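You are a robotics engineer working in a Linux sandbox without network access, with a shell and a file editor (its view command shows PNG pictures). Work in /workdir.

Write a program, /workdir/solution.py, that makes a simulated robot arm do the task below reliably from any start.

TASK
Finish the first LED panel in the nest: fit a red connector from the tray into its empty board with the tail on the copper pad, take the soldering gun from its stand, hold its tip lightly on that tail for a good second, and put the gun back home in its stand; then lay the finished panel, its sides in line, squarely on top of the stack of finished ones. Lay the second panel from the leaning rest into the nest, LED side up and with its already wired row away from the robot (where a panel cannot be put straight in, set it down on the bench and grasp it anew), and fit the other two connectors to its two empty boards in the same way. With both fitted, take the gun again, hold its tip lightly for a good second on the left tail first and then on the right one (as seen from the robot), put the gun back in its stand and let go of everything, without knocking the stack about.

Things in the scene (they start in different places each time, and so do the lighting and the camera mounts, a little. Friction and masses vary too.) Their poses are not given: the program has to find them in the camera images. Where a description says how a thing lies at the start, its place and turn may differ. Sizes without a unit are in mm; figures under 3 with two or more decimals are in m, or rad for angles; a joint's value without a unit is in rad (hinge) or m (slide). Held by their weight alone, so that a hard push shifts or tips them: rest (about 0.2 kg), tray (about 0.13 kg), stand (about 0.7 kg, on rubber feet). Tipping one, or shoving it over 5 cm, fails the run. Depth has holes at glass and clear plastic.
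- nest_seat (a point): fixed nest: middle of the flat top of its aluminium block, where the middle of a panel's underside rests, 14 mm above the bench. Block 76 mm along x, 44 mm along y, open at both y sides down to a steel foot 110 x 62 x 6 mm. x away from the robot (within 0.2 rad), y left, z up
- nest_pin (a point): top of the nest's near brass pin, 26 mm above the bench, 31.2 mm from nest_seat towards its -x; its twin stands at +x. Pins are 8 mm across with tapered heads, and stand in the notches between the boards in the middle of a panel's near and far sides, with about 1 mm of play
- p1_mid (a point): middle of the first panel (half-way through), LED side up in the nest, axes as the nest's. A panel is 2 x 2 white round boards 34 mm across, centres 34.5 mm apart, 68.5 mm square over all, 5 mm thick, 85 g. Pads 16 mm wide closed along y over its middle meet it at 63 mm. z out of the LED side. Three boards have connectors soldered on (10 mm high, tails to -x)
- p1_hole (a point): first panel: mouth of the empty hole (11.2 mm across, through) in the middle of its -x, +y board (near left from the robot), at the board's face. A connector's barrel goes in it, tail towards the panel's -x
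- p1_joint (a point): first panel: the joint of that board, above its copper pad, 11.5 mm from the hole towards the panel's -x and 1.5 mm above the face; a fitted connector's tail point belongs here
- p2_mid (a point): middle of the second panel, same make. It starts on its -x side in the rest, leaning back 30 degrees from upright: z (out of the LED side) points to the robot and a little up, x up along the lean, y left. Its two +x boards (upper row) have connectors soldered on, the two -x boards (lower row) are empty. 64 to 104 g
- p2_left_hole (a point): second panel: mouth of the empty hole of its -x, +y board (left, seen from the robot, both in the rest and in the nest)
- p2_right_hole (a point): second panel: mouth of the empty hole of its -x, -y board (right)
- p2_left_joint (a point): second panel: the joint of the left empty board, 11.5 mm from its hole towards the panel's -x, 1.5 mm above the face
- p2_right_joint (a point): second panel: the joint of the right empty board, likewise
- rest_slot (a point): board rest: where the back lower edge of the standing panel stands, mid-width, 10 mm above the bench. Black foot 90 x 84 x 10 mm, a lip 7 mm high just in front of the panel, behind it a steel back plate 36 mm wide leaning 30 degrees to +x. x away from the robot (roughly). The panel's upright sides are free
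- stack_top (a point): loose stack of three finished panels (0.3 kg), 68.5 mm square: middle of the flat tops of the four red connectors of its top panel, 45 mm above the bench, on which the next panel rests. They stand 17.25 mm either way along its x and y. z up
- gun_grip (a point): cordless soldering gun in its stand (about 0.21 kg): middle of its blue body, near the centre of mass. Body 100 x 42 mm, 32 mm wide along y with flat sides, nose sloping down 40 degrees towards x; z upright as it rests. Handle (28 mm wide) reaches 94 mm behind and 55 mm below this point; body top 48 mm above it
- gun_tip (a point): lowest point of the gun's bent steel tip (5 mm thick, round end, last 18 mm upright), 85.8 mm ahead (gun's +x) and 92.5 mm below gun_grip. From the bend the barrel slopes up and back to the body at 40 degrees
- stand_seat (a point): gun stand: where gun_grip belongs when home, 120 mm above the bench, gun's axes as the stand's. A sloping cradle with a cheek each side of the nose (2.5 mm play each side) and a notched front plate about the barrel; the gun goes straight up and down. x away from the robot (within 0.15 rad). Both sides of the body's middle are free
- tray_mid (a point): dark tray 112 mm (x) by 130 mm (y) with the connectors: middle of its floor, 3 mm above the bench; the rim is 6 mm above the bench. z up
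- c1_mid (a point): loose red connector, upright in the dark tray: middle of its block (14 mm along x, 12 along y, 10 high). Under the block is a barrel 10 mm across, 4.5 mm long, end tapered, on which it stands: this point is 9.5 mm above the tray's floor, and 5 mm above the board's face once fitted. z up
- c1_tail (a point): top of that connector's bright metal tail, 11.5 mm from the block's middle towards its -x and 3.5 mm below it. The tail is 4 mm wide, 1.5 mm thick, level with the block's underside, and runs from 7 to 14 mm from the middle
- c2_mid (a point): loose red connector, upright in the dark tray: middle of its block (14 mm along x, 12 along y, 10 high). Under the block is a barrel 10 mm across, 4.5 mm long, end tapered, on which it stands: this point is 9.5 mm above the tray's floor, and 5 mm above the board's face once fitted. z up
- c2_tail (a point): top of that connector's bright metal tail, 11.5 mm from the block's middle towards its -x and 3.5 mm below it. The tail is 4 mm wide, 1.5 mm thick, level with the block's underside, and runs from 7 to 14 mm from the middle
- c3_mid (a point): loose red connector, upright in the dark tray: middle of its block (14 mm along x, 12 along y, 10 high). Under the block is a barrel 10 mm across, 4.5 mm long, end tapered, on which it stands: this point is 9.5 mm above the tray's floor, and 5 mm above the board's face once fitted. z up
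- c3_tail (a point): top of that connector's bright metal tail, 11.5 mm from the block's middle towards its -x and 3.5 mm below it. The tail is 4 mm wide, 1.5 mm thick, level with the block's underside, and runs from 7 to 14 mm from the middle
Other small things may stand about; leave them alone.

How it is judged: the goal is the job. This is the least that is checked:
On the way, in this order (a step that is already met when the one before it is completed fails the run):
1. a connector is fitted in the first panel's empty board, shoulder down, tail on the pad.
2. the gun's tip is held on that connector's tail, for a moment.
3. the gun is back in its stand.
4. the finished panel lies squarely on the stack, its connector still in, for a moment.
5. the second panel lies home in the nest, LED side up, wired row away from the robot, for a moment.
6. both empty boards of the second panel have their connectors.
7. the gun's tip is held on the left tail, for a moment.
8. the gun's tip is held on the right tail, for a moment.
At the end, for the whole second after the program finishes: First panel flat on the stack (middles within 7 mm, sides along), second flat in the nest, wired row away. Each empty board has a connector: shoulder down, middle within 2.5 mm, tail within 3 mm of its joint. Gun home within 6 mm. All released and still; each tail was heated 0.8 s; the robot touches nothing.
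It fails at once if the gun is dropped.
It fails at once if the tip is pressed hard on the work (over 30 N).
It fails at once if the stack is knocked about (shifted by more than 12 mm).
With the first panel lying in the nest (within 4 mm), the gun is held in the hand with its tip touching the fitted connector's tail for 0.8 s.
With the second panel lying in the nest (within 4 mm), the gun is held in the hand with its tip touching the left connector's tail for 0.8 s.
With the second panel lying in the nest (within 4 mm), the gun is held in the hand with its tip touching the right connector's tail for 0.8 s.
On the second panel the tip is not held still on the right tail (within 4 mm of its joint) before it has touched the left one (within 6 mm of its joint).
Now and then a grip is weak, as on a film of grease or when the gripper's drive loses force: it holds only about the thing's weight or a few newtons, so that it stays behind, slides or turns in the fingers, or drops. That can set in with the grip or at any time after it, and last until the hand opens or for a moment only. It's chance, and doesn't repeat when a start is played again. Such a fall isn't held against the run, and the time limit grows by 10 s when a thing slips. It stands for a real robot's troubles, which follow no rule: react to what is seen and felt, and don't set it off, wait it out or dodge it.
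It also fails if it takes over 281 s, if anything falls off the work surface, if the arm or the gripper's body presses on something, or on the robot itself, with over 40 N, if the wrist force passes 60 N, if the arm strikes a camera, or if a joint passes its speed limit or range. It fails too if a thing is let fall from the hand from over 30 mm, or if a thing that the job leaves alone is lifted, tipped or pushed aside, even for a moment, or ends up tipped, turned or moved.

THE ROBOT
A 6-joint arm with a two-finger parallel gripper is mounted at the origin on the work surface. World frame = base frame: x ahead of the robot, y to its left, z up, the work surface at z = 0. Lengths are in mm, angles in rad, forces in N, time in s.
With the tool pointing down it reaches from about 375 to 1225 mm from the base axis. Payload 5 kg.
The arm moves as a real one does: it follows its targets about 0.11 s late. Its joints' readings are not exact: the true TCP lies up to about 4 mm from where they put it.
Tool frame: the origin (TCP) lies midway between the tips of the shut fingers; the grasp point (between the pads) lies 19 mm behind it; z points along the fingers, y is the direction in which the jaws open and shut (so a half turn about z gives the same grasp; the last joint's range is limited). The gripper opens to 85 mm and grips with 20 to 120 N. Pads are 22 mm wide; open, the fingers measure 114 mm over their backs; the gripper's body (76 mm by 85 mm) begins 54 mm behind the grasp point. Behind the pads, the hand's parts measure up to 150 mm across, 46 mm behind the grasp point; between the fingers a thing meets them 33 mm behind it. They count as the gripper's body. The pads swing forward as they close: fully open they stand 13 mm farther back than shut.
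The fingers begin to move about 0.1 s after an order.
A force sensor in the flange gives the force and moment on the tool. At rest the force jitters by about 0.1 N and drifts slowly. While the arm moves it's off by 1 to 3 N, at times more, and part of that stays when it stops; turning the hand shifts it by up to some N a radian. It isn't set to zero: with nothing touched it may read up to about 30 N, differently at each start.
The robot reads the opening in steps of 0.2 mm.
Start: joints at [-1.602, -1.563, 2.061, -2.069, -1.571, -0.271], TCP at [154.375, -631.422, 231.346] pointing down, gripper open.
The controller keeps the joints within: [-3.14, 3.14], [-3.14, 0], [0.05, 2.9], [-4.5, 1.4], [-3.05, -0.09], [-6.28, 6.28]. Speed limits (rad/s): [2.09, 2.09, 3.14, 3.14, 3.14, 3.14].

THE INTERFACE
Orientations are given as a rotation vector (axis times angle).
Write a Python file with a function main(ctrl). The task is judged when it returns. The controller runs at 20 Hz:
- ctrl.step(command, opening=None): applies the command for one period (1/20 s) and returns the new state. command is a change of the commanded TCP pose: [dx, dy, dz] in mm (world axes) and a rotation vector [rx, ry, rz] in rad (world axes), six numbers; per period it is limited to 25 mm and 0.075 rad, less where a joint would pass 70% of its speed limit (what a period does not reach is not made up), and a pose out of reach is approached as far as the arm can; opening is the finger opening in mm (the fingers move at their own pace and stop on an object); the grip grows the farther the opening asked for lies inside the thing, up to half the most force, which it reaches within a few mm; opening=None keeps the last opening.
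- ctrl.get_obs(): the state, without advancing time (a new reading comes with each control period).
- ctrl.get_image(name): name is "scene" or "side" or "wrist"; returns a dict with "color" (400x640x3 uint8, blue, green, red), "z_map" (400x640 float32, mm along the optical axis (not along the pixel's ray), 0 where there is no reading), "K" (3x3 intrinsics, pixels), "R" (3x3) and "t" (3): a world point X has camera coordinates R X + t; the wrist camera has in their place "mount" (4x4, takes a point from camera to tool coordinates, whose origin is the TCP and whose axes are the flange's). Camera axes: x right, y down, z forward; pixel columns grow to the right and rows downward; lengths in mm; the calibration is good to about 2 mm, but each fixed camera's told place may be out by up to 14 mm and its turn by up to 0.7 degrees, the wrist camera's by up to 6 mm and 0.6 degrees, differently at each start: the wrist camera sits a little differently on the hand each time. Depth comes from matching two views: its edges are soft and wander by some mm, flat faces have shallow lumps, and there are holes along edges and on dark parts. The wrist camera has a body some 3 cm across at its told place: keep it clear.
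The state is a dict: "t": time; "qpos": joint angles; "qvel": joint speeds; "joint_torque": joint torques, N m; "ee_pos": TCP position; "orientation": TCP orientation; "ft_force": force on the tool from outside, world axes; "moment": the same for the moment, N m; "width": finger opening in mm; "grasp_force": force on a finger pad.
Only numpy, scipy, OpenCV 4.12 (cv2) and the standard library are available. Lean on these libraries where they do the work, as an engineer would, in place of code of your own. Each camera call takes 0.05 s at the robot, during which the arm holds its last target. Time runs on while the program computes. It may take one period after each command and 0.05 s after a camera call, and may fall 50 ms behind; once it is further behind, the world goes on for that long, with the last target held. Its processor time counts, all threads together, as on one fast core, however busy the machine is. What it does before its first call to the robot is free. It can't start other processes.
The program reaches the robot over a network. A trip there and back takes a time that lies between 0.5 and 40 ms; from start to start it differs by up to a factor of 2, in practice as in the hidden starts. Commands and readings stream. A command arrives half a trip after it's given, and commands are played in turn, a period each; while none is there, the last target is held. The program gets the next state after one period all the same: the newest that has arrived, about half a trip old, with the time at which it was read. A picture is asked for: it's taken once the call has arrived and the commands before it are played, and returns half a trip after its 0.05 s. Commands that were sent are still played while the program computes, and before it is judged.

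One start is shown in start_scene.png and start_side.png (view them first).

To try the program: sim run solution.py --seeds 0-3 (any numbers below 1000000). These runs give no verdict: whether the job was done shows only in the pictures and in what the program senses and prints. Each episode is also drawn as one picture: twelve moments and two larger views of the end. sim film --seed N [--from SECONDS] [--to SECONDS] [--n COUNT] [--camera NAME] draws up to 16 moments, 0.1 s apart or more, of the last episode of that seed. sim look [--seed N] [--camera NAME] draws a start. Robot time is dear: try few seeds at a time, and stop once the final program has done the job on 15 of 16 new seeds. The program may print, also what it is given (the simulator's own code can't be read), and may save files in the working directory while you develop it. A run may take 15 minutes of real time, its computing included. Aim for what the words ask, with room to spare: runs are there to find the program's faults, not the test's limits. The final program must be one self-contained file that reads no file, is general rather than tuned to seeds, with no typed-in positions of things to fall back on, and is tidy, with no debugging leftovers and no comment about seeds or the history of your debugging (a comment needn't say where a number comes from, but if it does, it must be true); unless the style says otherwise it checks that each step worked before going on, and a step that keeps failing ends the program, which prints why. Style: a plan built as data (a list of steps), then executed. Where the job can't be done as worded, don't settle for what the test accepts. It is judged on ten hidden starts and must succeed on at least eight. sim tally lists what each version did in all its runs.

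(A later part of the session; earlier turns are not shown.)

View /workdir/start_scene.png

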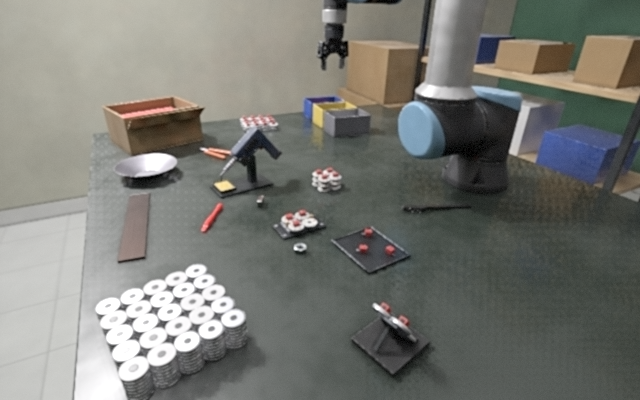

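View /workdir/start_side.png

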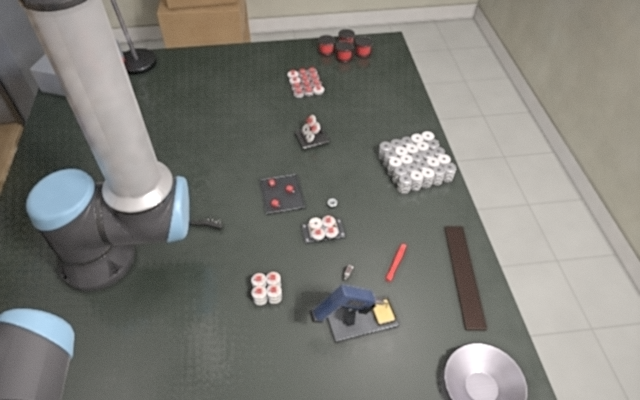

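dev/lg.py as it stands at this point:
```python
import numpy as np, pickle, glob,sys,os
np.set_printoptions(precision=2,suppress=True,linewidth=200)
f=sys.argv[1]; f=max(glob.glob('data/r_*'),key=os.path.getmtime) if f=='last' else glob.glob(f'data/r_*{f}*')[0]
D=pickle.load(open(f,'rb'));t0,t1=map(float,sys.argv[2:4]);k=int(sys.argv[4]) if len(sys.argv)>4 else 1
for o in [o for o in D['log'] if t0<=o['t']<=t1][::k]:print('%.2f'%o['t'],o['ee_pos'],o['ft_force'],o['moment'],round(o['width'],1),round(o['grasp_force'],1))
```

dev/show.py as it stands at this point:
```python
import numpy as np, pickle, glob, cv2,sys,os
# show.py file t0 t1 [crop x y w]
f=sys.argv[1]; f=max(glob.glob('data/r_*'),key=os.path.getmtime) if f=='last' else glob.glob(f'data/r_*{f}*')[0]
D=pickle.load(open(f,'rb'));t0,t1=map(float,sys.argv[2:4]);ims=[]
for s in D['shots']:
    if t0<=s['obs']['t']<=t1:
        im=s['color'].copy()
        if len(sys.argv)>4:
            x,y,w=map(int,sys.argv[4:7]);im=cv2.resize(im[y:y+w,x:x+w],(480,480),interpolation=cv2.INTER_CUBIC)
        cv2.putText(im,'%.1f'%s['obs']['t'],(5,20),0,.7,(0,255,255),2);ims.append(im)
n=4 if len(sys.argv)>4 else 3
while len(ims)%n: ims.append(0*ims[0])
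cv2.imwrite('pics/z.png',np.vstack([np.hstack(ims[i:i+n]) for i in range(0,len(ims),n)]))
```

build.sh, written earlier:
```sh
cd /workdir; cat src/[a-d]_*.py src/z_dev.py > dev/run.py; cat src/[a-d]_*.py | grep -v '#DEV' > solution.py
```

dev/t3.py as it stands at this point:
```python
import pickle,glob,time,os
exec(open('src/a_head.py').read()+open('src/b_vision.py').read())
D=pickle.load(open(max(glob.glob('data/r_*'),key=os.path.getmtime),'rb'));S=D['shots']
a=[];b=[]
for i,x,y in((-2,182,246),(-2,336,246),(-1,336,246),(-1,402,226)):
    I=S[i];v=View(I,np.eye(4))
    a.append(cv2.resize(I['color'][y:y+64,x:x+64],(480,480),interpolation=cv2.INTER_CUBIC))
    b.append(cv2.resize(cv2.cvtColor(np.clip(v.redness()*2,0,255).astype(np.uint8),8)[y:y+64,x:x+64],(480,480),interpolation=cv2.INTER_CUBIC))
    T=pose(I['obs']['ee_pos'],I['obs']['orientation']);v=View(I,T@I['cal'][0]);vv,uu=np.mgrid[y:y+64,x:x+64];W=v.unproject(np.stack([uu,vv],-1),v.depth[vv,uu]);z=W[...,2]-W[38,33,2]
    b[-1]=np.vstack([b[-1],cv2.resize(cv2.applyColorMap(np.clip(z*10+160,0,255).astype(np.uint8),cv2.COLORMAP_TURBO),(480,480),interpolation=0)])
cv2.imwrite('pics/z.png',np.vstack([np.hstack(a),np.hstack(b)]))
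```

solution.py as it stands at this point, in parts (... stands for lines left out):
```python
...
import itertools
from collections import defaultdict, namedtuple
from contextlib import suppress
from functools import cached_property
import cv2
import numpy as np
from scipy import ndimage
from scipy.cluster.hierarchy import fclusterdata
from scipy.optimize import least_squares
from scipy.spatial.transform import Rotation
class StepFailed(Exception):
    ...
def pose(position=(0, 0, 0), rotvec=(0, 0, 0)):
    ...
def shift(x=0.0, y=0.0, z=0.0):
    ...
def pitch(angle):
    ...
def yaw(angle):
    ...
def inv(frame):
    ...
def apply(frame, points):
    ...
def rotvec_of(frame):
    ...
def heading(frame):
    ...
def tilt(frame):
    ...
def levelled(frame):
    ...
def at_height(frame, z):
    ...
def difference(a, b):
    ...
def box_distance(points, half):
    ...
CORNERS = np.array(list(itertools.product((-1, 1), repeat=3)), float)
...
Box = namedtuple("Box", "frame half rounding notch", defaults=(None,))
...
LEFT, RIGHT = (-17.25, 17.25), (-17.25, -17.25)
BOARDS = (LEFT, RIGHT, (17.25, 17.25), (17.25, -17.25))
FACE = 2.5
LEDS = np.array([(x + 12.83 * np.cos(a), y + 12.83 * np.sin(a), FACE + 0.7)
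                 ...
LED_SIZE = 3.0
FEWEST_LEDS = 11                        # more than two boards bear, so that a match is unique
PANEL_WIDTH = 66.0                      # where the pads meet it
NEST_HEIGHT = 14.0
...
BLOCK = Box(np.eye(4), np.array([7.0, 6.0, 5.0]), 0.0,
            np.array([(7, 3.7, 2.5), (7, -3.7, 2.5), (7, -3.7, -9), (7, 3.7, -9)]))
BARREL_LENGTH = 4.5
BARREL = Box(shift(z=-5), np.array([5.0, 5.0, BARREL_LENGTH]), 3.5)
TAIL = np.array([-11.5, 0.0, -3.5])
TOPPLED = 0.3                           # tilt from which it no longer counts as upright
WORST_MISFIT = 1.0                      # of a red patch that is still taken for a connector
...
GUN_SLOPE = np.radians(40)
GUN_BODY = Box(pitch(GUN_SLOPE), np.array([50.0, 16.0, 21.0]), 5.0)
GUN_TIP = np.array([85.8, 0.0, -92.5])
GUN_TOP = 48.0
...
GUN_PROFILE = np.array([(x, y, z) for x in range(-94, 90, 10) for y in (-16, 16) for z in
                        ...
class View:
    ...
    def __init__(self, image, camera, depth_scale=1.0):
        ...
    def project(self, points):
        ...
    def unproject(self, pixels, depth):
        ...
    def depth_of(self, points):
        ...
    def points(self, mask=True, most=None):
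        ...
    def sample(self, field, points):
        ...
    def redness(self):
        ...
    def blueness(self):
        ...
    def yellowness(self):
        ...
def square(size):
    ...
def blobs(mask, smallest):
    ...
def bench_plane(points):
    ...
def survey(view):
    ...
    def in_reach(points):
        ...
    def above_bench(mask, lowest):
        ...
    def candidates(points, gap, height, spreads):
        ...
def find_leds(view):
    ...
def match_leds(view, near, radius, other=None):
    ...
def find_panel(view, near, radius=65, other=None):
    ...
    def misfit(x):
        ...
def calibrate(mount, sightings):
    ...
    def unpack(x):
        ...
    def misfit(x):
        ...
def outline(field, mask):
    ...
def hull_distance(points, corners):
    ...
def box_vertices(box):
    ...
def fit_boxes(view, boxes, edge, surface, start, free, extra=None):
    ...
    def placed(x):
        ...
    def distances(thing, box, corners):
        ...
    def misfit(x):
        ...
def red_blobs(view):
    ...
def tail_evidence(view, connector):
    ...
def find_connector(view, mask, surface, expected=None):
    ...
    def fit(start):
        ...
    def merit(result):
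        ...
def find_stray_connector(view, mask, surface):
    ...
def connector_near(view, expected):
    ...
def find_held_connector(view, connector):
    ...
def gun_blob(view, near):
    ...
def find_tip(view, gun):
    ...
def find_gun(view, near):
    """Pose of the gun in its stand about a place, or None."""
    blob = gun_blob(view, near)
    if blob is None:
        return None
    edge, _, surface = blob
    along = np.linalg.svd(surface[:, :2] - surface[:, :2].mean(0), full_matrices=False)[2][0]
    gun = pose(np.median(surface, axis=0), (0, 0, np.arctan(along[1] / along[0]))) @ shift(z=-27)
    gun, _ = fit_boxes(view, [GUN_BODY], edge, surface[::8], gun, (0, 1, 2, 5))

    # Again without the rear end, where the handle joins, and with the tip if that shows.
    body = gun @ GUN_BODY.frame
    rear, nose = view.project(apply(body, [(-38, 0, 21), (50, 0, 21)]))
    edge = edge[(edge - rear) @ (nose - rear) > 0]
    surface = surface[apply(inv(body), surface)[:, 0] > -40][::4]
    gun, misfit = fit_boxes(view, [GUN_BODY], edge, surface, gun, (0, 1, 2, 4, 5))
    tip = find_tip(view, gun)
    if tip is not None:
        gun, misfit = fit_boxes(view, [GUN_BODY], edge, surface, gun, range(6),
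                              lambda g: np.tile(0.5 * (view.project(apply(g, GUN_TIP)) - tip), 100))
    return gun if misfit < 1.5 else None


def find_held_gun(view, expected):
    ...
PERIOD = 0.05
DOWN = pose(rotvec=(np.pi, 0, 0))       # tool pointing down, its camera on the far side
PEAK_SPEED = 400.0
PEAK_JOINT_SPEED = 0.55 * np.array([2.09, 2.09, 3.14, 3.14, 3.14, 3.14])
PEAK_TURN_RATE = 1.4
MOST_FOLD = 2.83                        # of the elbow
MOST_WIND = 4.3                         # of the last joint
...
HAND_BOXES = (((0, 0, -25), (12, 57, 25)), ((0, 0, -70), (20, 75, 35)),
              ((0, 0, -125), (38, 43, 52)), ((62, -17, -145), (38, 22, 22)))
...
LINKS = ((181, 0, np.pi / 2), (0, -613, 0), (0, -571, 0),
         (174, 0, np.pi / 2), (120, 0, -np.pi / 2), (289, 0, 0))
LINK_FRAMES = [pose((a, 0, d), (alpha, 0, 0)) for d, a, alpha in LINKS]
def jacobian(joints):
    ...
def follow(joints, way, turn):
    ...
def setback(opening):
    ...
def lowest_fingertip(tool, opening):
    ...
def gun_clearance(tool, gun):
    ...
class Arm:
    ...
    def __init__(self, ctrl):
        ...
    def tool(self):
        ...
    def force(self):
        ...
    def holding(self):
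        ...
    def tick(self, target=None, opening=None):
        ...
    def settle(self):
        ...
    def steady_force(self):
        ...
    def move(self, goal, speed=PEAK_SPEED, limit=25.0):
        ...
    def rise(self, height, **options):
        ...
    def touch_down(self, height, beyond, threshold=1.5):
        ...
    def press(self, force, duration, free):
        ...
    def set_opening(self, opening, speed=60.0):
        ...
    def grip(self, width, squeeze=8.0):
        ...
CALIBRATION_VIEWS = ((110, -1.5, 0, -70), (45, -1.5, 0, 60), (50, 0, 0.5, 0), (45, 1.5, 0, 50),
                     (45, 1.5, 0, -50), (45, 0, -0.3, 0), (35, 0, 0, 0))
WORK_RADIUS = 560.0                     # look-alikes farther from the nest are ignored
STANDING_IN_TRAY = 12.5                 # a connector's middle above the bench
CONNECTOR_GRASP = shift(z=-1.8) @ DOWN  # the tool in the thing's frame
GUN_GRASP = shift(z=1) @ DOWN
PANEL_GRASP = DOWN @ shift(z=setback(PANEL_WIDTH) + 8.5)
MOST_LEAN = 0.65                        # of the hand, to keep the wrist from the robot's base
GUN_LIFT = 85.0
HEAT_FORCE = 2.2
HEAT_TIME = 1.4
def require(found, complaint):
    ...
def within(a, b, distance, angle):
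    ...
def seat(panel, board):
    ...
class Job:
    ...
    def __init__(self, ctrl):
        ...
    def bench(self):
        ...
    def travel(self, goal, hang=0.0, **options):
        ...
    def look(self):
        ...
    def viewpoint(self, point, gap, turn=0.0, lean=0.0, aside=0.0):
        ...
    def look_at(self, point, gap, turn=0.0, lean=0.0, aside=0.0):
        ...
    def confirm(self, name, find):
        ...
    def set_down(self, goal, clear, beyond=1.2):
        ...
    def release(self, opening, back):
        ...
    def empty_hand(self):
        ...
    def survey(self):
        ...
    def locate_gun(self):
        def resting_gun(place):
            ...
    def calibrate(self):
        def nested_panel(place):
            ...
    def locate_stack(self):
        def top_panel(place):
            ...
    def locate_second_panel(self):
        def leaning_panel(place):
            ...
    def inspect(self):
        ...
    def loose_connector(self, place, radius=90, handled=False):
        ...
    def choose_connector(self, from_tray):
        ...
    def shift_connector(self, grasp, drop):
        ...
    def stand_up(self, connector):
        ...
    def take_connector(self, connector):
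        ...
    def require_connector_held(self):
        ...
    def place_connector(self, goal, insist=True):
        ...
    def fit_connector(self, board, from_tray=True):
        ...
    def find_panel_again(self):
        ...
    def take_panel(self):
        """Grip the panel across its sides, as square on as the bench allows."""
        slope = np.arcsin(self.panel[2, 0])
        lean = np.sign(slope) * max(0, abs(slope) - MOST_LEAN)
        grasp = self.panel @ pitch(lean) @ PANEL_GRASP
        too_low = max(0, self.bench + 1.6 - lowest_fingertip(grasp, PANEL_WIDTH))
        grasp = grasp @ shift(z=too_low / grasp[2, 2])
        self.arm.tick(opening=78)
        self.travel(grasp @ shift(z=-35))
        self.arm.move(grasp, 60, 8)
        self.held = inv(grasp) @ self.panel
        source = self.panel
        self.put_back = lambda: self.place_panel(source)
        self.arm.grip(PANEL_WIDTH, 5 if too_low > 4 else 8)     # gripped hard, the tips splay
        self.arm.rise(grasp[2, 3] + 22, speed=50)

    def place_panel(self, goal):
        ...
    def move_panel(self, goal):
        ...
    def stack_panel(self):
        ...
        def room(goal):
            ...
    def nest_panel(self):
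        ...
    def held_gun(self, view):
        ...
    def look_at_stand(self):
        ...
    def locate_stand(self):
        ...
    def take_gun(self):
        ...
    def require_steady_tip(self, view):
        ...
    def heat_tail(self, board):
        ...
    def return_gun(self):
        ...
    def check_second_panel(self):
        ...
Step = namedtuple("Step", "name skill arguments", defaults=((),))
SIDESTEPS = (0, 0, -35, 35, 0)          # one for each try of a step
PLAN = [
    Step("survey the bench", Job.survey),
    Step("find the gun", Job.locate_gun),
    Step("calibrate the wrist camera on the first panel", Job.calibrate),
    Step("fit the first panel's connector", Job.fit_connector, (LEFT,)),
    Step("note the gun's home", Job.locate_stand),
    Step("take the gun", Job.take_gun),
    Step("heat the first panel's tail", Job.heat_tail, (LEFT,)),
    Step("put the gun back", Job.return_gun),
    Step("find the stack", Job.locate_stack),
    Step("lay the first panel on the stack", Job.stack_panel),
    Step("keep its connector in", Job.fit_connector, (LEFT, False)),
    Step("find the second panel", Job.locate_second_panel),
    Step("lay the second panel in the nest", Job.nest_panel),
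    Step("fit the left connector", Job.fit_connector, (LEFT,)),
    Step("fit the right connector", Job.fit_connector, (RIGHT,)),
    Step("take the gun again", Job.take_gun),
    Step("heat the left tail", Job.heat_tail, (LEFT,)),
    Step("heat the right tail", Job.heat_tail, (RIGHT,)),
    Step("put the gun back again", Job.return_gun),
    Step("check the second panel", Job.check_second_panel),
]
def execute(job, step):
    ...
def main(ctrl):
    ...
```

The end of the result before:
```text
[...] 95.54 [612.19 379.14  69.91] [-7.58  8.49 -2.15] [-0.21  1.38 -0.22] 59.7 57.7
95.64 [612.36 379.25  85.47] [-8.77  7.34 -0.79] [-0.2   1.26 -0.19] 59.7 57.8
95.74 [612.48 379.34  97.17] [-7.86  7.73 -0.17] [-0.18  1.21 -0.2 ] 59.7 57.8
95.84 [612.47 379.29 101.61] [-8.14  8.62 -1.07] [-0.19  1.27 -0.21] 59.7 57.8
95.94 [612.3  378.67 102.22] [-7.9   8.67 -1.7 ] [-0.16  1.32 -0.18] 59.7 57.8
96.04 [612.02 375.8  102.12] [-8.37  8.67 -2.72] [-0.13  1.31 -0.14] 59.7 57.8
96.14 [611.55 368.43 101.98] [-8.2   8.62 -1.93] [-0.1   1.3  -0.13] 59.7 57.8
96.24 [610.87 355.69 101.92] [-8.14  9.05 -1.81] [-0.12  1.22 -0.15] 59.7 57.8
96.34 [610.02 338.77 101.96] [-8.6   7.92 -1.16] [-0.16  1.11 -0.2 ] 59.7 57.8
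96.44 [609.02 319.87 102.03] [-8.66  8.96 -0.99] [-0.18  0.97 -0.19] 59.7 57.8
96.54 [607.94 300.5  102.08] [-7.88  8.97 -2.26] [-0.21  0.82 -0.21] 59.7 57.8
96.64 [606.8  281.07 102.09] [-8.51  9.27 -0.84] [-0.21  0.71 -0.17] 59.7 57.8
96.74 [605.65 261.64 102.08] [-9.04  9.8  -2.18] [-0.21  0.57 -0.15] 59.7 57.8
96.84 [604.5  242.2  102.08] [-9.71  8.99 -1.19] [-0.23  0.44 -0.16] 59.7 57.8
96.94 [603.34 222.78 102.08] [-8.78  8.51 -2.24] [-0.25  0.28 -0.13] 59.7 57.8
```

```bash
cd /workdir && python3 dev/lg.py 22322803 83 89.6 2; python3 dev/show.py 22322803 79 98
```

View /workdir/pics/z.png

```text
83.01 [604.17 362.82  31.76] [ -3.93 -14.11 -22.82] [-0.24  2.04 -0.44] 77.9 0.0
83.11 [605.46 362.54  29.98] [ -3.59 -13.99 -22.17] [-0.24  2.03 -0.45] 77.9 0.0
83.21 [605.74 362.5   29.65] [ -3.52 -13.99 -22.21] [-0.23  2.04 -0.44] 77.9 0.0
83.31 [605.78 362.51  29.63] [ -3.7  -14.36 -22.16] [-0.24  2.04 -0.45] 77.9 0.0
83.41 [605.78 362.52  29.64] [ -3.73 -14.09 -22.39] [-0.24  2.04 -0.45] 77.9 0.0
83.51 [605.79 362.53  29.65] [ -3.77 -14.18 -22.37] [-0.24  2.04 -0.44] 77.9 0.0
83.61 [605.78 362.53  29.65] [ -3.48 -14.15 -22.36] [-0.25  2.03 -0.44] 74.6 0.0
83.71 [605.78 362.53  29.65] [ -3.47 -14.1  -22.59] [-0.24  2.05 -0.44] 70.6 0.0
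83.81 [605.79 362.53  29.65] [ -4.43 -14.22 -21.53] [-0.3   2.01 -0.48] 66.8 0.8
83.91 [605.93 362.59  29.9 ] [ -5.36 -13.91 -18.43] [-0.4   1.7  -0.51] 64.8 15.7
84.01 [605.93 362.59  29.9 ] [ -5.31 -14.14 -18.7 ] [-0.4   1.71 -0.5 ] 64.8 15.7
84.11 [605.79 362.66  30.01] [ -2.58 -13.9  -21.27] [-0.27  1.6  -0.4 ] 64.8 15.6
84.21 [605.34 362.66  30.37] [ -4.65 -14.13 -20.74] [-0.25  1.93 -0.45] 63.7 31.4
84.31 [605.31 362.7   30.63] [ -4.76 -14.15 -19.35] [-0.34  1.74 -0.48] 61.7 62.3
84.41 [605.22 362.69  30.55] [ -2.71 -14.67 -22.34] [-0.4   1.6  -0.47] 60.8 68.3
84.51 [605.28 362.67  30.56] [ -2.75 -14.21 -21.5 ] [-0.33  1.66 -0.45] 63.5 26.4
84.61 [605.34 362.66  30.6 ] [ -2.59 -14.08 -21.47] [-0.35  1.68 -0.46] 63.7 24.3
84.71 [605.34 362.66  30.6 ] [ -2.56 -14.33 -21.63] [-0.34  1.68 -0.46] 63.7 24.2
84.81 [605.34 362.66  30.65] [ -2.52 -14.19 -21.66] [-0.31  1.7  -0.44] 63.7 24.1
84.91 [605.2  362.62  31.66] [ -2.84 -14.33 -24.31] [-0.22  2.19 -0.46] 63.7 21.2
85.01 [605.09 362.6   35.05] [ -2.69 -14.47 -24.29] [-0.22  2.24 -0.46] 60.4 65.9
85.11 [605.12 362.62  39.61] [ -4.   -14.27 -23.34] [-0.22  2.21 -0.45] 59.9 63.0
85.21 [605.13 362.63  44.32] [ -3.7  -14.33 -24.24] [-0.24  2.22 -0.46] 59.9 63.0
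85.31 [605.16 362.65  48.71] [ -4.06 -14.54 -23.45] [-0.22  2.16 -0.45] 59.9 63.0
85.41 [605.19 362.67  51.15] [ -4.   -13.96 -23.66] [-0.23  2.21 -0.44] 59.9 63.0
85.51 [605.06 362.58  53.51] [ -2.75 -14.41 -24.81] [-0.21  2.3  -0.46] 59.9 63.0
85.61 [604.98 362.51  61.81] [ -3.86 -13.86 -24.4 ] [-0.2   2.32 -0.44] 59.9 63.0
85.71 [605.11 362.58  76.35] [ -3.56 -13.85 -23.47] [-0.23  2.22 -0.45] 59.9 63.1
85.81 [605.28 362.71  91.13] [ -2.84 -13.62 -22.64] [-0.25  2.13 -0.45] 59.9 63.1
85.91 [605.35 362.78  99.75] [ -3.53 -14.02 -22.54] [-0.25  2.13 -0.44] 59.9 63.1
86.01 [605.27 362.57 102.  ] [ -3.91 -14.27 -23.51] [-0.22  2.19 -0.45] 59.9 63.1
86.11 [605.02 361.3  102.15] [ -3.49 -13.   -23.59] [-0.17  2.21 -0.4 ] 59.9 63.1
86.21 [604.58 356.77 102.03] [ -3.1  -12.9  -23.67] [-0.14  2.19 -0.39] 59.9 63.1
86.31 [603.8  347.1  101.94] [ -4.32 -13.41 -23.11] [-0.17  2.16 -0.37] 59.9 63.1
86.41 [602.68 332.27 101.93] [ -3.72 -12.9  -23.45] [-0.24  2.05 -0.39] 59.9 63.0
86.51 [601.31 314.13 101.98] [ -3.73 -14.74 -22.94] [-0.35  1.96 -0.39] 59.9 63.0
86.61 [599.8  294.82 102.04] [ -3.71 -14.15 -23.57] [-0.41  1.8  -0.4 ] 59.9 63.0
86.71 [598.21 275.3  102.06] [ -2.61 -14.57 -23.19] [-0.46  1.71 -0.38] 59.9 63.0
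86.81 [596.6  255.77 102.06] [ -3.67 -14.41 -23.38] [-0.53  1.58 -0.4 ] 59.9 63.0
86.91 [594.98 236.24 102.06] [ -3.56 -14.24 -24.27] [-0.59  1.47 -0.36] 59.9 63.0
87.01 [593.37 216.72 102.05] [ -3.09 -13.66 -24.89] [-0.63  1.34 -0.33] 59.9 63.0
87.11 [591.75 197.19 102.05] [ -2.94 -14.17 -24.08] [-0.68  1.2  -0.33] 59.9 63.1
87.21 [590.13 177.67 102.05] [ -2.71 -13.67 -24.26] [-0.71  1.06 -0.29] 59.9 63.1
87.31 [588.52 158.14 102.05] [ -3.97 -14.05 -24.29] [-0.74  0.9  -0.27] 59.9 63.1
87.41 [586.9  138.62 102.06] [ -3.25 -13.6  -24.28] [-0.79  0.76 -0.25] 59.9 63.1
87.51 [585.29 119.07 102.07] [ -3.79 -14.9  -24.04] [-0.84  0.61 -0.24] 59.9 63.1
87.61 [583.67  99.57 102.07] [ -4.05 -13.99 -24.84] [-0.86  0.46 -0.22] 59.9 63.1
87.71 [582.05  80.05 102.08] [ -3.65 -13.93 -24.16] [-0.87  0.28 -0.21] 59.9 63.1
87.81 [580.43  60.52 102.05] [ -4.82 -14.46 -23.7 ] [-0.93  0.16 -0.16] 59.9 63.1
87.91 [578.83  41.11 102.08] [ -3.32 -14.83 -23.61] [-0.96  0.   -0.14] 59.9 63.1
88.01 [577.34  22.8  102.13] [ -3.83 -14.01 -24.36] [-1.02 -0.16 -0.1 ] 59.9 63.1
88.11 [576.13   7.77 102.21] [ -3.7  -14.86 -25.  ] [-1.08 -0.29 -0.06] 59.9 63.1
88.21 [575.29  -2.1  102.16] [ -4.67 -14.72 -24.37] [-1.1  -0.35 -0.02] 59.9 63.1
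88.31 [574.84  -6.81 102.15] [ -4.06 -14.48 -24.18] [-1.05 -0.39 -0.04] 59.9 63.1
88.41 [574.66  -8.22 102.11] [ -4.63 -13.18 -24.35] [-0.99 -0.38 -0.05] 59.9 63.1
88.51 [574.73  -8.48 100.54] [ -4.04 -13.77 -22.97] [-0.99 -0.35 -0.07] 59.9 63.1
88.61 [574.95  -8.55  93.01] [ -4.33 -13.54 -22.03] [-0.99 -0.34 -0.07] 59.9 63.1
88.71 [574.88  -8.53  77.94] [ -3.16 -13.51 -22.71] [-0.98 -0.38 -0.07] 59.9 63.1
88.81 [574.77  -8.51  59.45] [ -3.09 -15.27 -24.21] [-1.01 -0.4  -0.08] 59.9 63.1
88.91 [574.54  -8.47  41.83] [ -3.46 -13.24 -23.98] [-0.98 -0.44 -0.07] 59.9 63.1
89.01 [574.25  -8.4   30.14] [ -4.81 -14.26 -25.21] [-1.01 -0.45 -0.08] 59.9 63.1
89.11 [574.23  -8.4   25.78] [ -4.24 -14.02 -24.04] [-0.98 -0.43 -0.06] 59.9 63.1
89.21 [574.42  -8.44  25.07] [ -3.9  -14.12 -23.81] [-0.99 -0.41 -0.07] 59.9 63.1
89.31 [574.52  -8.46  25.02] [ -4.1  -13.94 -24.02] [-1.   -0.39 -0.08] 59.9 63.1
89.41 [574.54  -8.46  25.03] [ -4.07 -13.97 -23.66] [-0.98 -0.4  -0.09] 59.9 63.1
89.51 [574.54  -8.46  25.04] [ -3.99 -14.24 -23.46] [-0.98 -0.4  -0.07] 59.9 63.1
```

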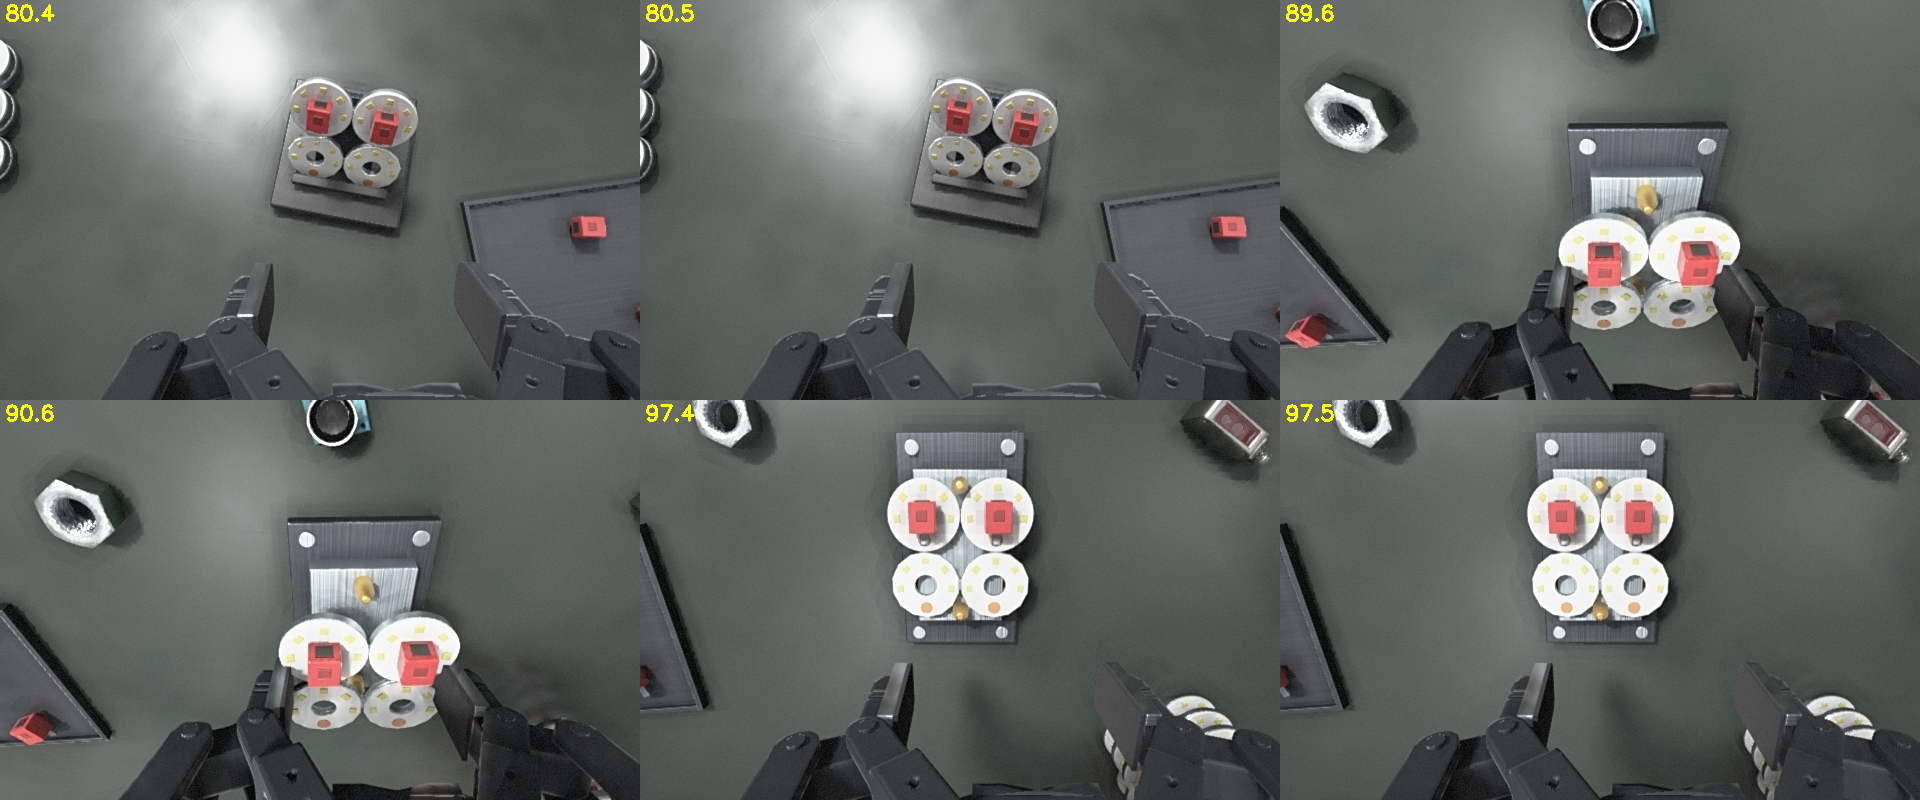

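```bash
cd /workdir && cat dev/lib.py | head -20; cat > dev/t1.py <<'E'
import numpy as np,pickle,glob,cv2,os
ims=[]
for id,t in (('22321242',88.7),('22322803',89.6),('22325585',99.4),('22327379',89.4)):
    f='data/r_'+id
    shots=sum((pickle.load(open(g,'rb')) for g in sorted(glob.glob(f+'/s*'))),[])
    s=min(shots,key=lambda s:abs(s['obs']['t']-t))
    im=(255*(s['color'][190:400,200:540]/255.)**0.6).astype(np.uint8)
    ims.append(cv2.resize(im,None,fx=2.5,fy=2.5,interpolation=cv2.INTER_CUBIC))
cv2.imwrite('pics/z.png',np.vstack([np.hstack(ims[:2]),np.hstack(ims[2:])]))
# all panel grips in all logs
for f in sorted(glob.glob('data/r_*'),key=os.path.getmtime):
    if not os.path.isdir(f): continue
    L=pickle.load(open(f+'/log.pkl','rb'))
    w=np.array([o['width'] for o in L]);g=np.array([o['grasp_force'] for o in L]);t=np.array([o['t'] for o in L])
    on=np.flatnonzero((g[1:]>10)&(g[:-1]<=10)&(w[1:]>55))
    last=-9
    for i in on:
        if t[i]-last<2: continue
        last=t[i]
        print(f[-8:],'%.1f'%t[i],' '.join('%.0f'%x for x in g[i:i+36:2]),'| w',w[min(i+36,len(w)-1)].round(1))
E
python3 dev/t1.py
```

View /workdir/pics/z.png

```text
import pickle,glob,time,os
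exec(''.join(open(f).read() for f in sorted(glob.glob('src/[a-c]_*.py'))))
np.set_printoptions(precision=2,suppress=True,linewidth=200)
def P(T): return None if T is None else np.r_[T[:3,3],np.degrees(rotvec_of(T))]
T=lambda I:pose(I['obs']['ee_pos'],I['obs']['orientation'])
def load(f):
    f=glob.glob(f'data/r_*{f}*')[0];return dict(log=pickle.load(open(f+'/log.pkl','rb')),shots=sum((pickle.load(open(g,'rb')) for g in sorted(glob.glob(f+'/s*'))),[])) if os.path.isdir(f) else pickle.load(open(f,'rb'))
def V(I): return View(I,T(I)@I['cal'][0],I['cal'][1])
def at(D,t): return min(D['shots'],key=lambda s:abs(s['obs']['t']-t))
21947280 66.9 7 35 54 54 55 56 56 56 56 56 56 56 56 56 56 56 56 56 | w 60.4
21947280 82.5 0 13 13 13 49 62 62 62 62 62 62 62 62 62 62 62 62 62 | w 61.3
21989869 68.8 7 35 54 65 35 32 32 32 32 32 32 32 32 32 32 32 32 32 | w 62.4
21989869 84.3 1 14 14 14 28 62 62 62 63 63 63 63 63 63 63 63 63 63 | w 61.3
21989972 66.0 7 35 54 55 55 57 57 57 57 57 57 57 57 57 57 57 57 57 | w 60.4
21989972 82.0 0 13 13 13 49 63 63 63 64 64 64 64 64 64 64 64 64 64 | w 61.0
21991063 69.8 7 35 55 55 55 57 57 57 57 57 57 57 57 57 57 57 57 57 | w 60.4
21991063 86.0 0 13 13 13 49 62 62 62 62 62 62 62 62 62 62 62 62 62 | w 61.3
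21994487 79.0 7 34 54 34 12 12 12 12 12 12 12 12 12 12 12 12 12 12 | w 64.2
21994487 96.6 0 13 13 13 28 62 62 62 63 63 62 62 62 62 62 62 62 62 | w 61.3
22054666 115.0 7 34 54 54 55 57 57 57 57 57 57 57 57 57 57 57 57 57 | w 60.2
22056756 67.7 7 34 54 54 54 56 56 56 56 56 56 56 56 56 56 56 56 56 | w 60.4
22056756 83.6 0 13 13 13 49 62 62 62 62 63 63 62 62 62 62 62 62 62 | w 61.3
22058041 70.0 7 35 55 55 55 57 57 57 57 57 57 57 57 57 57 57 57 57 | w 60.4
22058041 85.2 0 13 13 13 49 62 62 62 62 62 62 62 62 62 62 62 62 62 | w 61.3
22068509 78.3 7 35 54 54 55 56 56 56 56 56 56 56 56 56 56 56 56 56 | w 60.4
22068509 93.6 1 14 14 13 48 62 62 63 63 63 63 63 63 63 63 63 63 63 | w 61.3
22111567 46.7 7 34 55 55 55 57 57 57 57 57 57 57 57 57 57 57 57 57 | w 60.4
22111567 61.7 9 34 49 49 49 46 46 46 46 46 46 46 46 46 46 46 46 46 | w 58.8
22111967 48.6 7 34 54 54 55 56 56 56 56 56 56 56 56 56 56 56 56 56 | w 60.4
22111967 64.7 8 35 55 55 55 56 57 57 57 57 57 57 57 57 57 57 57 57 | w 60.4
22133570 24.4 7 34 54 54 54 55 56 56 56 56 56 56 56 56 56 56 56 56 | w 60.4
22133570 40.8 0 13 13 13 28 62 62 62 64 64 63 63 63 63 63 63 63 63 | w 61.3
22133570 47.8 0 13 13 13 28 63 63 63 63 63 63 63 63 63 63 63 63 63 | w 61.3
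22133570 63.2 4 23 35 37 36 36 10 0 9 22 22 22 22 22 22 13 0 0 | w 57.9
22133570 65.5 0 23 23 | w 57.9
22136543 38.7 7 34 55 55 55 57 57 57 57 57 57 57 57 57 57 57 57 57 | w 60.4
22136543 53.7 9 34 49 49 49 46 46 46 46 46 46 46 46 46 46 46 46 46 | w 58.8
22191111 39.0 7 34 55 66 33 32 32 32 32 32 32 32 32 32 32 32 32 32 | w 62.4
22191111 54.5 4 25 26 26 25 25 25 25 25 25 25 25 25 25 25 25 25 25 | w 61.5
22201613 24.6 7 34 54 54 54 55 56 56 56 56 56 56 56 56 56 56 56 56 | w 60.4
22201613 41.1 0 13 13 13 28 62 62 62 64 63 63 63 63 63 63 63 63 63 | w 61.3
22201613 58.7 4 13 13 12 11 11 11 11 11 11 11 11 11 11 11 11 11 11 | w 61.3
22268756 38.7 7 34 55 55 55 56 57 57 57 57 57 57 57 57 57 57 57 57 | w 60.4
22268756 54.1 10 24 24 23 23 23 23 23 23 23 23 23 23 23 23 23 23 23 | w 61.5
22321242 67.6 7 34 54 54 55 56 56 56 56 56 56 56 56 56 56 56 56 56 | w 60.4
22321242 83.8 1 16 16 16 31 62 62 62 63 65 65 65 65 65 65 65 65 65 | w 61.3
22322803 68.2 7 34 55 55 55 56 57 57 57 57 57 57 57 57 57 57 57 57 | w 60.4
22322803 83.8 1 16 16 16 31 62 68 26 24 24 24 21 66 63 63 63 63 63 | w 59.9
22325585 77.0 7 34 54 54 54 55 56 56 56 56 56 56 56 56 56 56 56 56 | w 60.4
22325585 93.7 2 16 16 16 32 62 69 4 2 2 2 2 58 58 58 58 58 58 | w 59.7
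22327379 68.3 7 35 55 55 55 56 57 57 57 57 57 57 57 57 57 57 57 57 | w 60.2
22327379 84.1 1 15 15 15 32 62 62 62 63 63 63 63 63 63 63 63 63 63 | w 61.5
```

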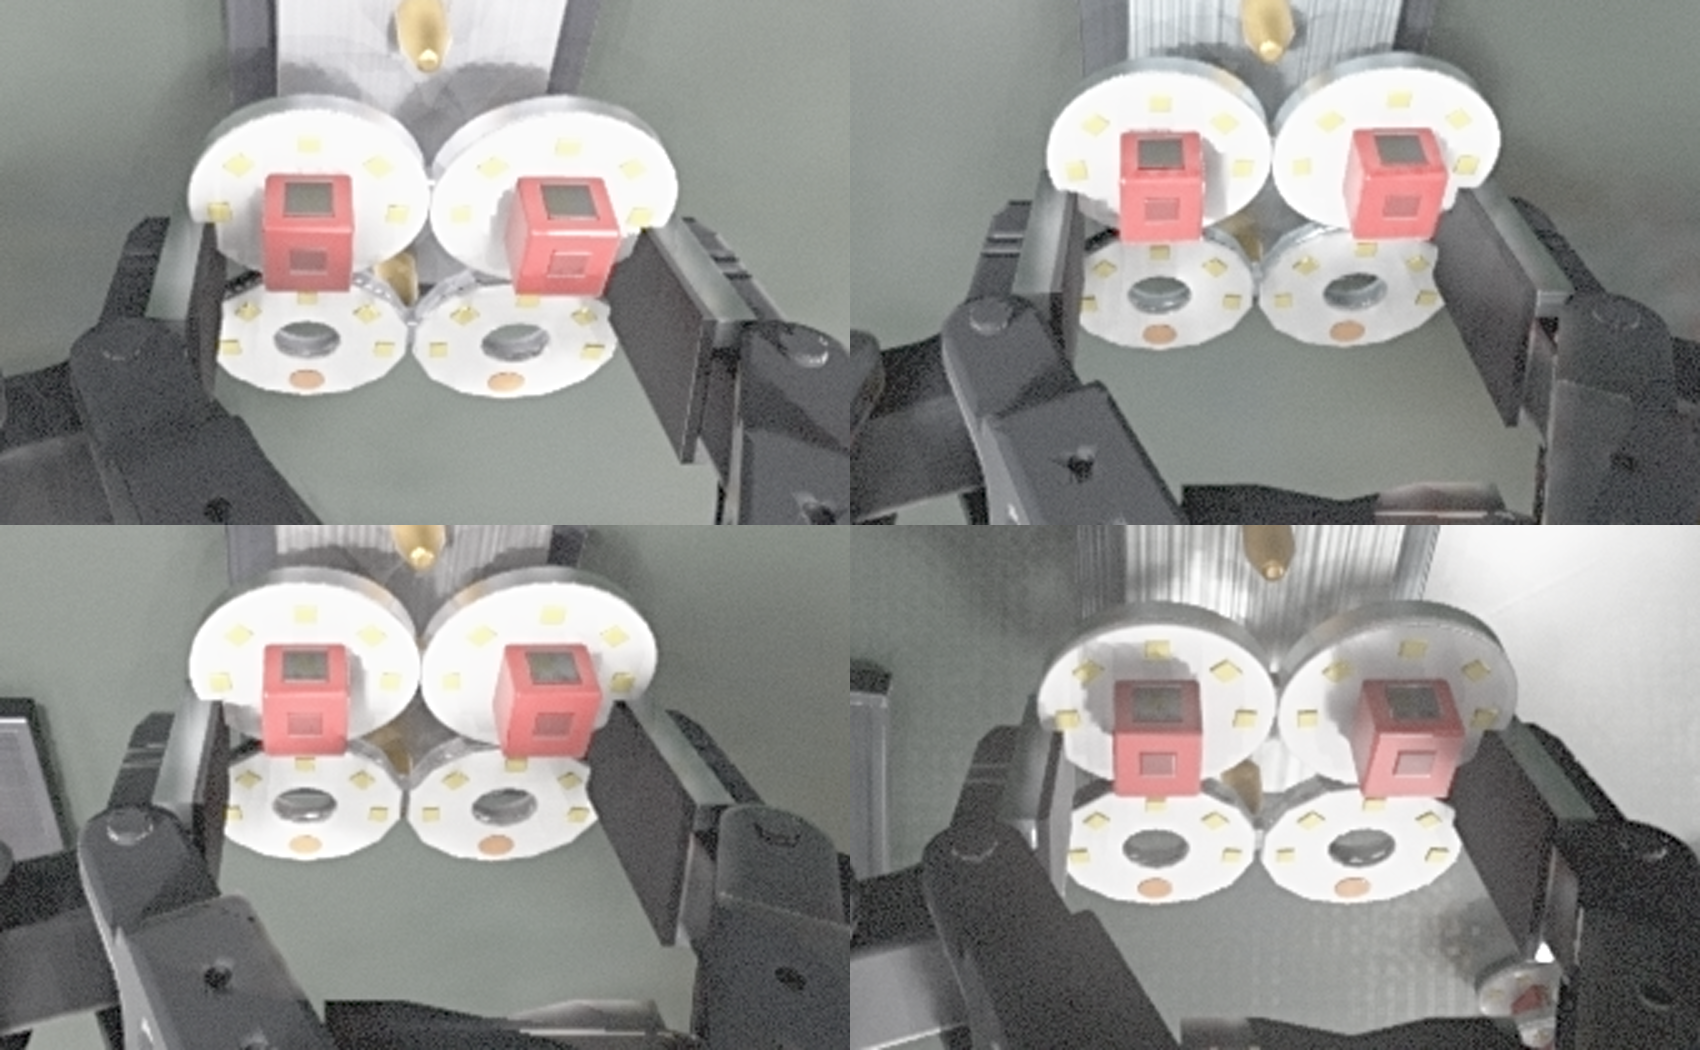

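```bash
cd /workdir && for s in 20 21 22 23; do sim film --seed $s --n 2 --camera side; done; ls -t pics | head
```

```text
picture: /workdir/pics/part_0_20.png
picture: /workdir/pics/part_1_21.png
picture: /workdir/pics/part_2_22.png
picture: /workdir/pics/part_3_23.png
part_3_23.png
part_2_22.png
part_1_21.png
part_0_20.png
z.png
film_43_23.png
film_43_22.png
film_43_21.png
film_43_20.png
film_38_6.png
```

```bash
cd /workdir && python3 -c "
import cv2
print(cv2.imread('pics/part_1_21.png').shape)"
```

View /workdir/pics/part_1_21.png

```text
(450, 1200, 3)
```

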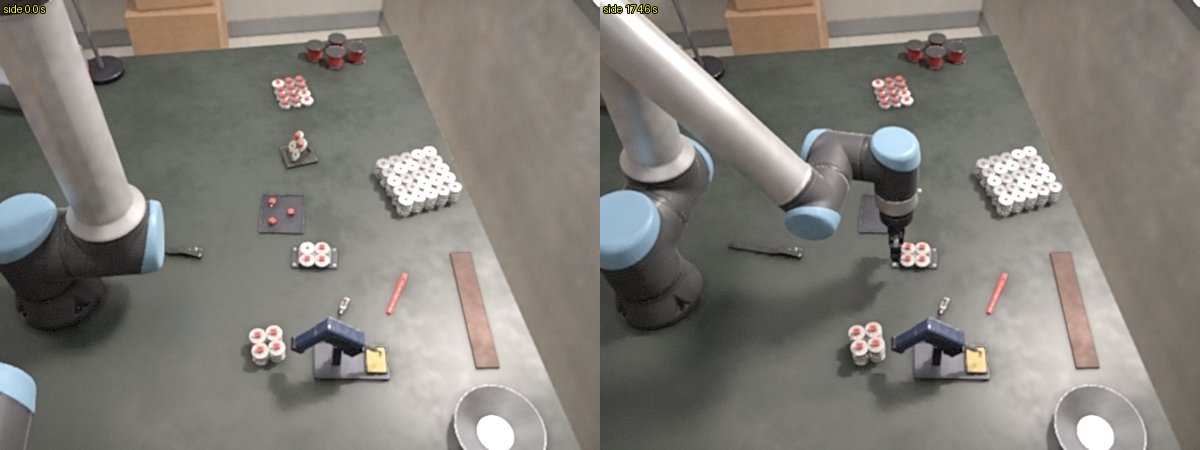

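```bash
cd /workdir && for p in "20 168" "21 168" "22 159.5" "23 156.5"; do set -- $p; sim film --seed $1 --from 0 --to $2 --n 2 --camera side; done > /tmp/f.txt; cat /tmp/f.txt; python3 - <<'E'
import cv2,numpy as np
out=[]
for l in open('/tmp/f.txt'):
    im=cv2.imread(l.split()[-1]);a,b=im[:,:600],im[:,600:]
    d=np.clip(128+2*(b.astype(int)-a),0,255).astype(np.uint8)
    out.append(np.vstack([cv2.resize(x[120:400,220:420],None,fx=2.3,fy=2.3) for x in (a,d)]))
cv2.imwrite('pics/z.png',np.hstack(out))
E
```

View /workdir/pics/z.png

```text
picture: /workdir/pics/part_4_20.png
picture: /workdir/pics/part_5_21.png
picture: /workdir/pics/part_6_22.png
picture: /workdir/pics/part_7_23.png
```

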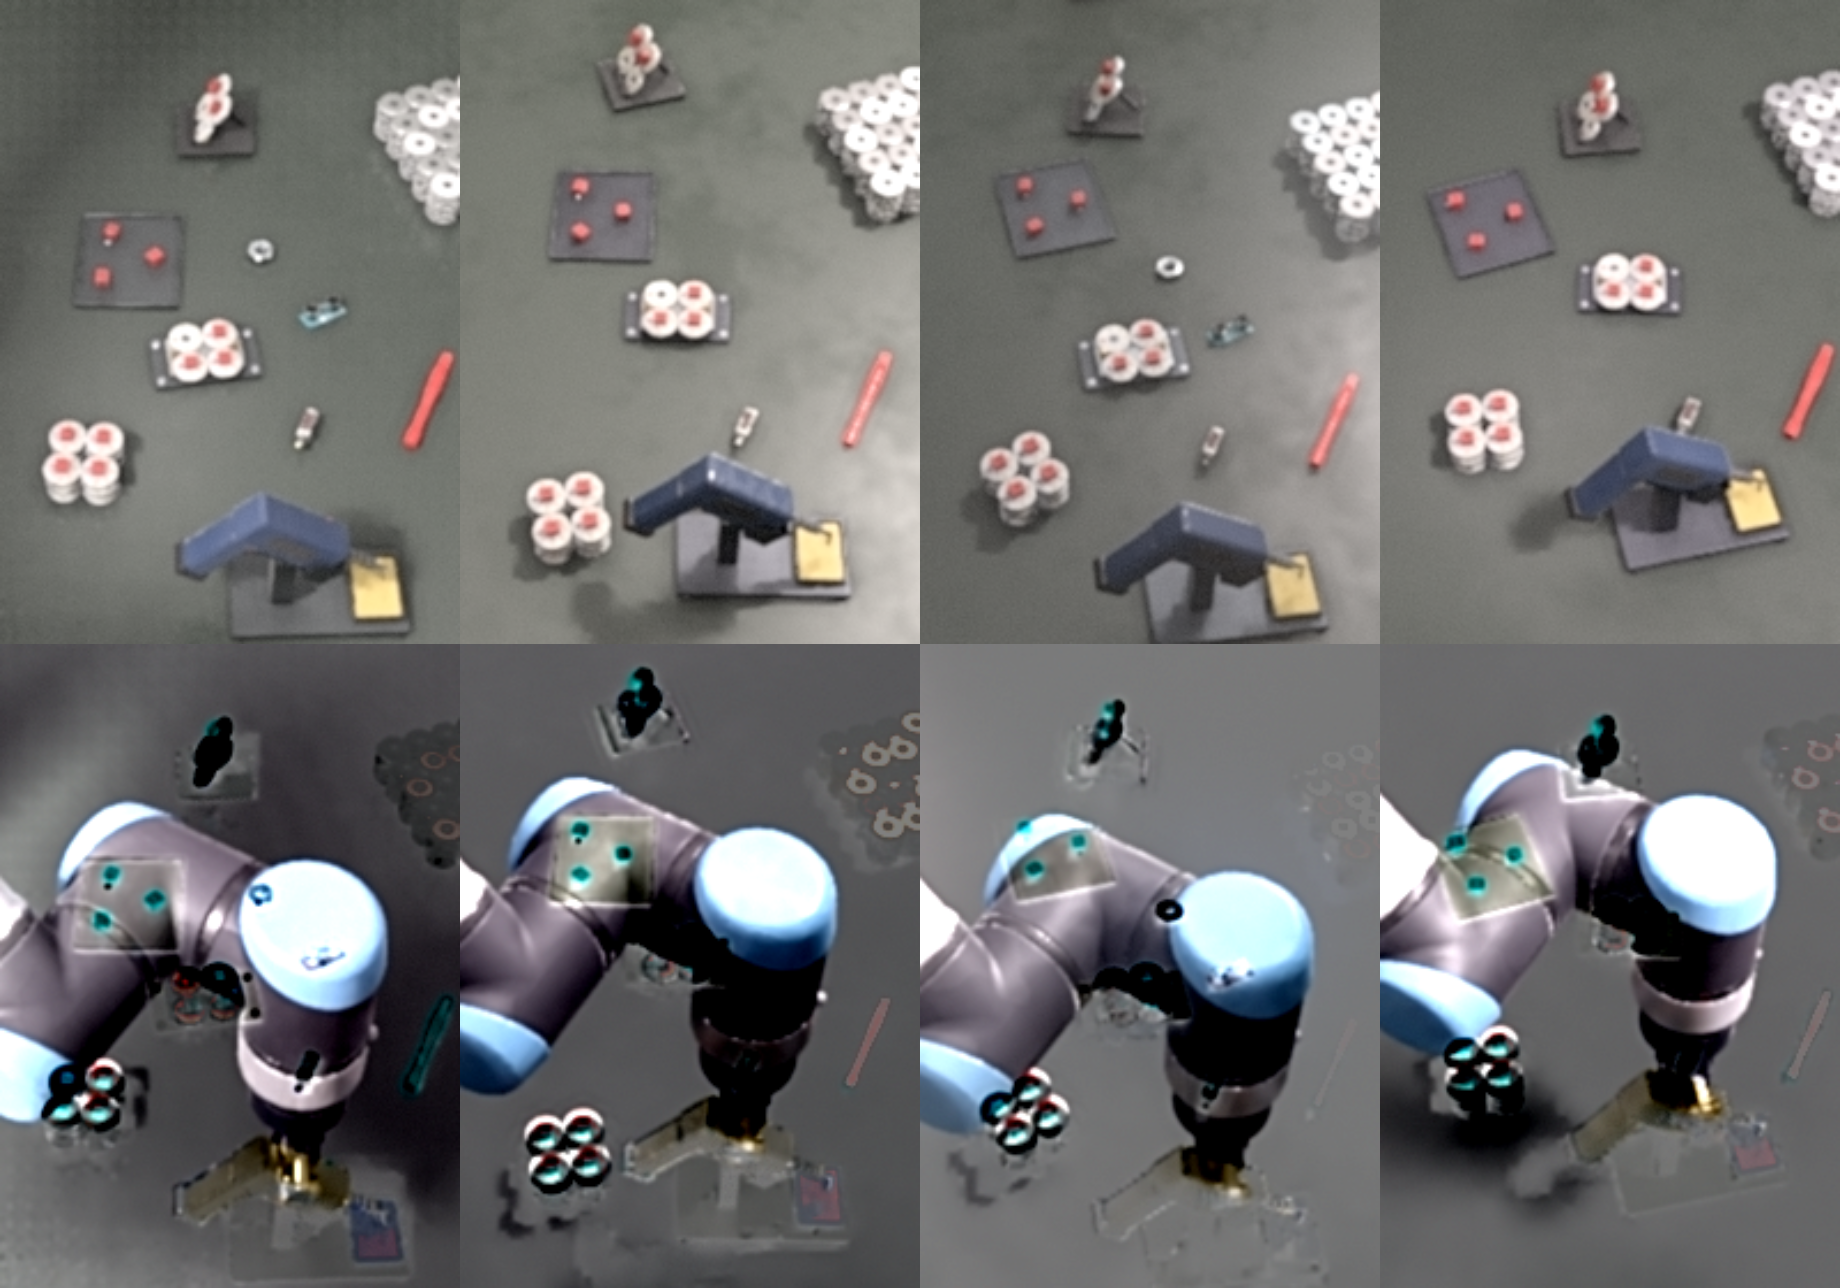

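```bash
cd /workdir && python3 - <<'E'
exec(open('dev/ed.py').read())
sub('src/d_job.py',("self.arm.grip(PANEL_WIDTH, 5 if too_low > 4 else 8)     # gripped hard, the tips splay","self.arm.grip(PANEL_WIDTH, squeeze=4.5)     # gripped harder, the fingertips splay"))
sub('src/b_vision.py',("""        gun, misfit = fit_boxes(view, [GUN_BODY], edge, surface, gun, range(6),
                              lambda g: np.tile(0.5 * (view.project(apply(g, GUN_TIP)) - tip), 100))""",
"""        gun, misfit = fit_boxes(
            view, [GUN_BODY], edge, surface, gun, range(6),
            lambda placed: np.tile(0.5 * (view.project(apply(placed, GUN_TIP)) - tip), 100))"""))
E
sh build.sh && grep -n "squeeze" solution.py && md5sum solution.py && sim run solution.py --seeds 100-103 > logs/f1.txt 2>&1; grep -v ": done" logs/f1.txt | cut -c1-200; sim tally | tail -2
```

```text
770:    def grip(self, width, squeeze=8.0):
775:        self.set_opening(width - squeeze, 40)
1163:        self.arm.grip(PANEL_WIDTH, squeeze=4.5)     # gripped harder, the fingertips splay
1db808c00c0f2c81ed27524bb6d519b4  solution.py
seed 100: ran (166.74 s, 0.31 s of it while the program computed)
  peaks (forces smoothed over 0.04 s; joint_speed as a share of its limit): {'wrist_N': 5.08, 'joint_speed': 0.54}
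  printed:
    Job done after 165.3 s.
seed 101: ran (181.52 s, 0.29 s of it while the program computed)
  peaks (forces smoothed over 0.04 s; joint_speed as a share of its limit): {'wrist_N': 5.07, 'joint_speed': 0.53}
  printed:
    37.7 s: take the gun, try 1: the gun slips in the fingers
    46.6 s: take the gun, try 2: the gun slips in the fingers
    Job done after 180.1 s.
seed 102: ran (164.6 s, 0.26 s of it while the program computed)
  peaks (forces smoothed over 0.04 s; joint_speed as a share of its limit): {'wrist_N': 5.67, 'joint_speed': 0.53}
  printed:
    Job done after 163.1 s.
seed 103: ran (169.07 s, 0.33 s of it while the program computed)
  peaks (forces smoothed over 0.04 s; joint_speed as a share of its limit): {'wrist_N': 5.54, 'joint_speed': 0.53}
  printed:
    Job done after 167.6 s.
seed 100 drawn, picture: /workdir/pics/film_47_100.png
seed 101 drawn, picture: /workdir/pics/film_47_101.png
seed 102 drawn, picture: /workdir/pics/film_47_102.png
seed 103 drawn, picture: /workdir/pics/film_47_103.png
4 run
version 18, dev/run.py: 4 runs, on seeds 20-23; peak wrist force 10 N, highest fall 1 mm, largest shift of a thing to be left alone 4 mm
version 19, solution.py as it stands: 4 runs, on seeds 100-103; peak wrist force 6 N, highest fall 1 mm, largest shift of a thing to be left alone 0 mm
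```

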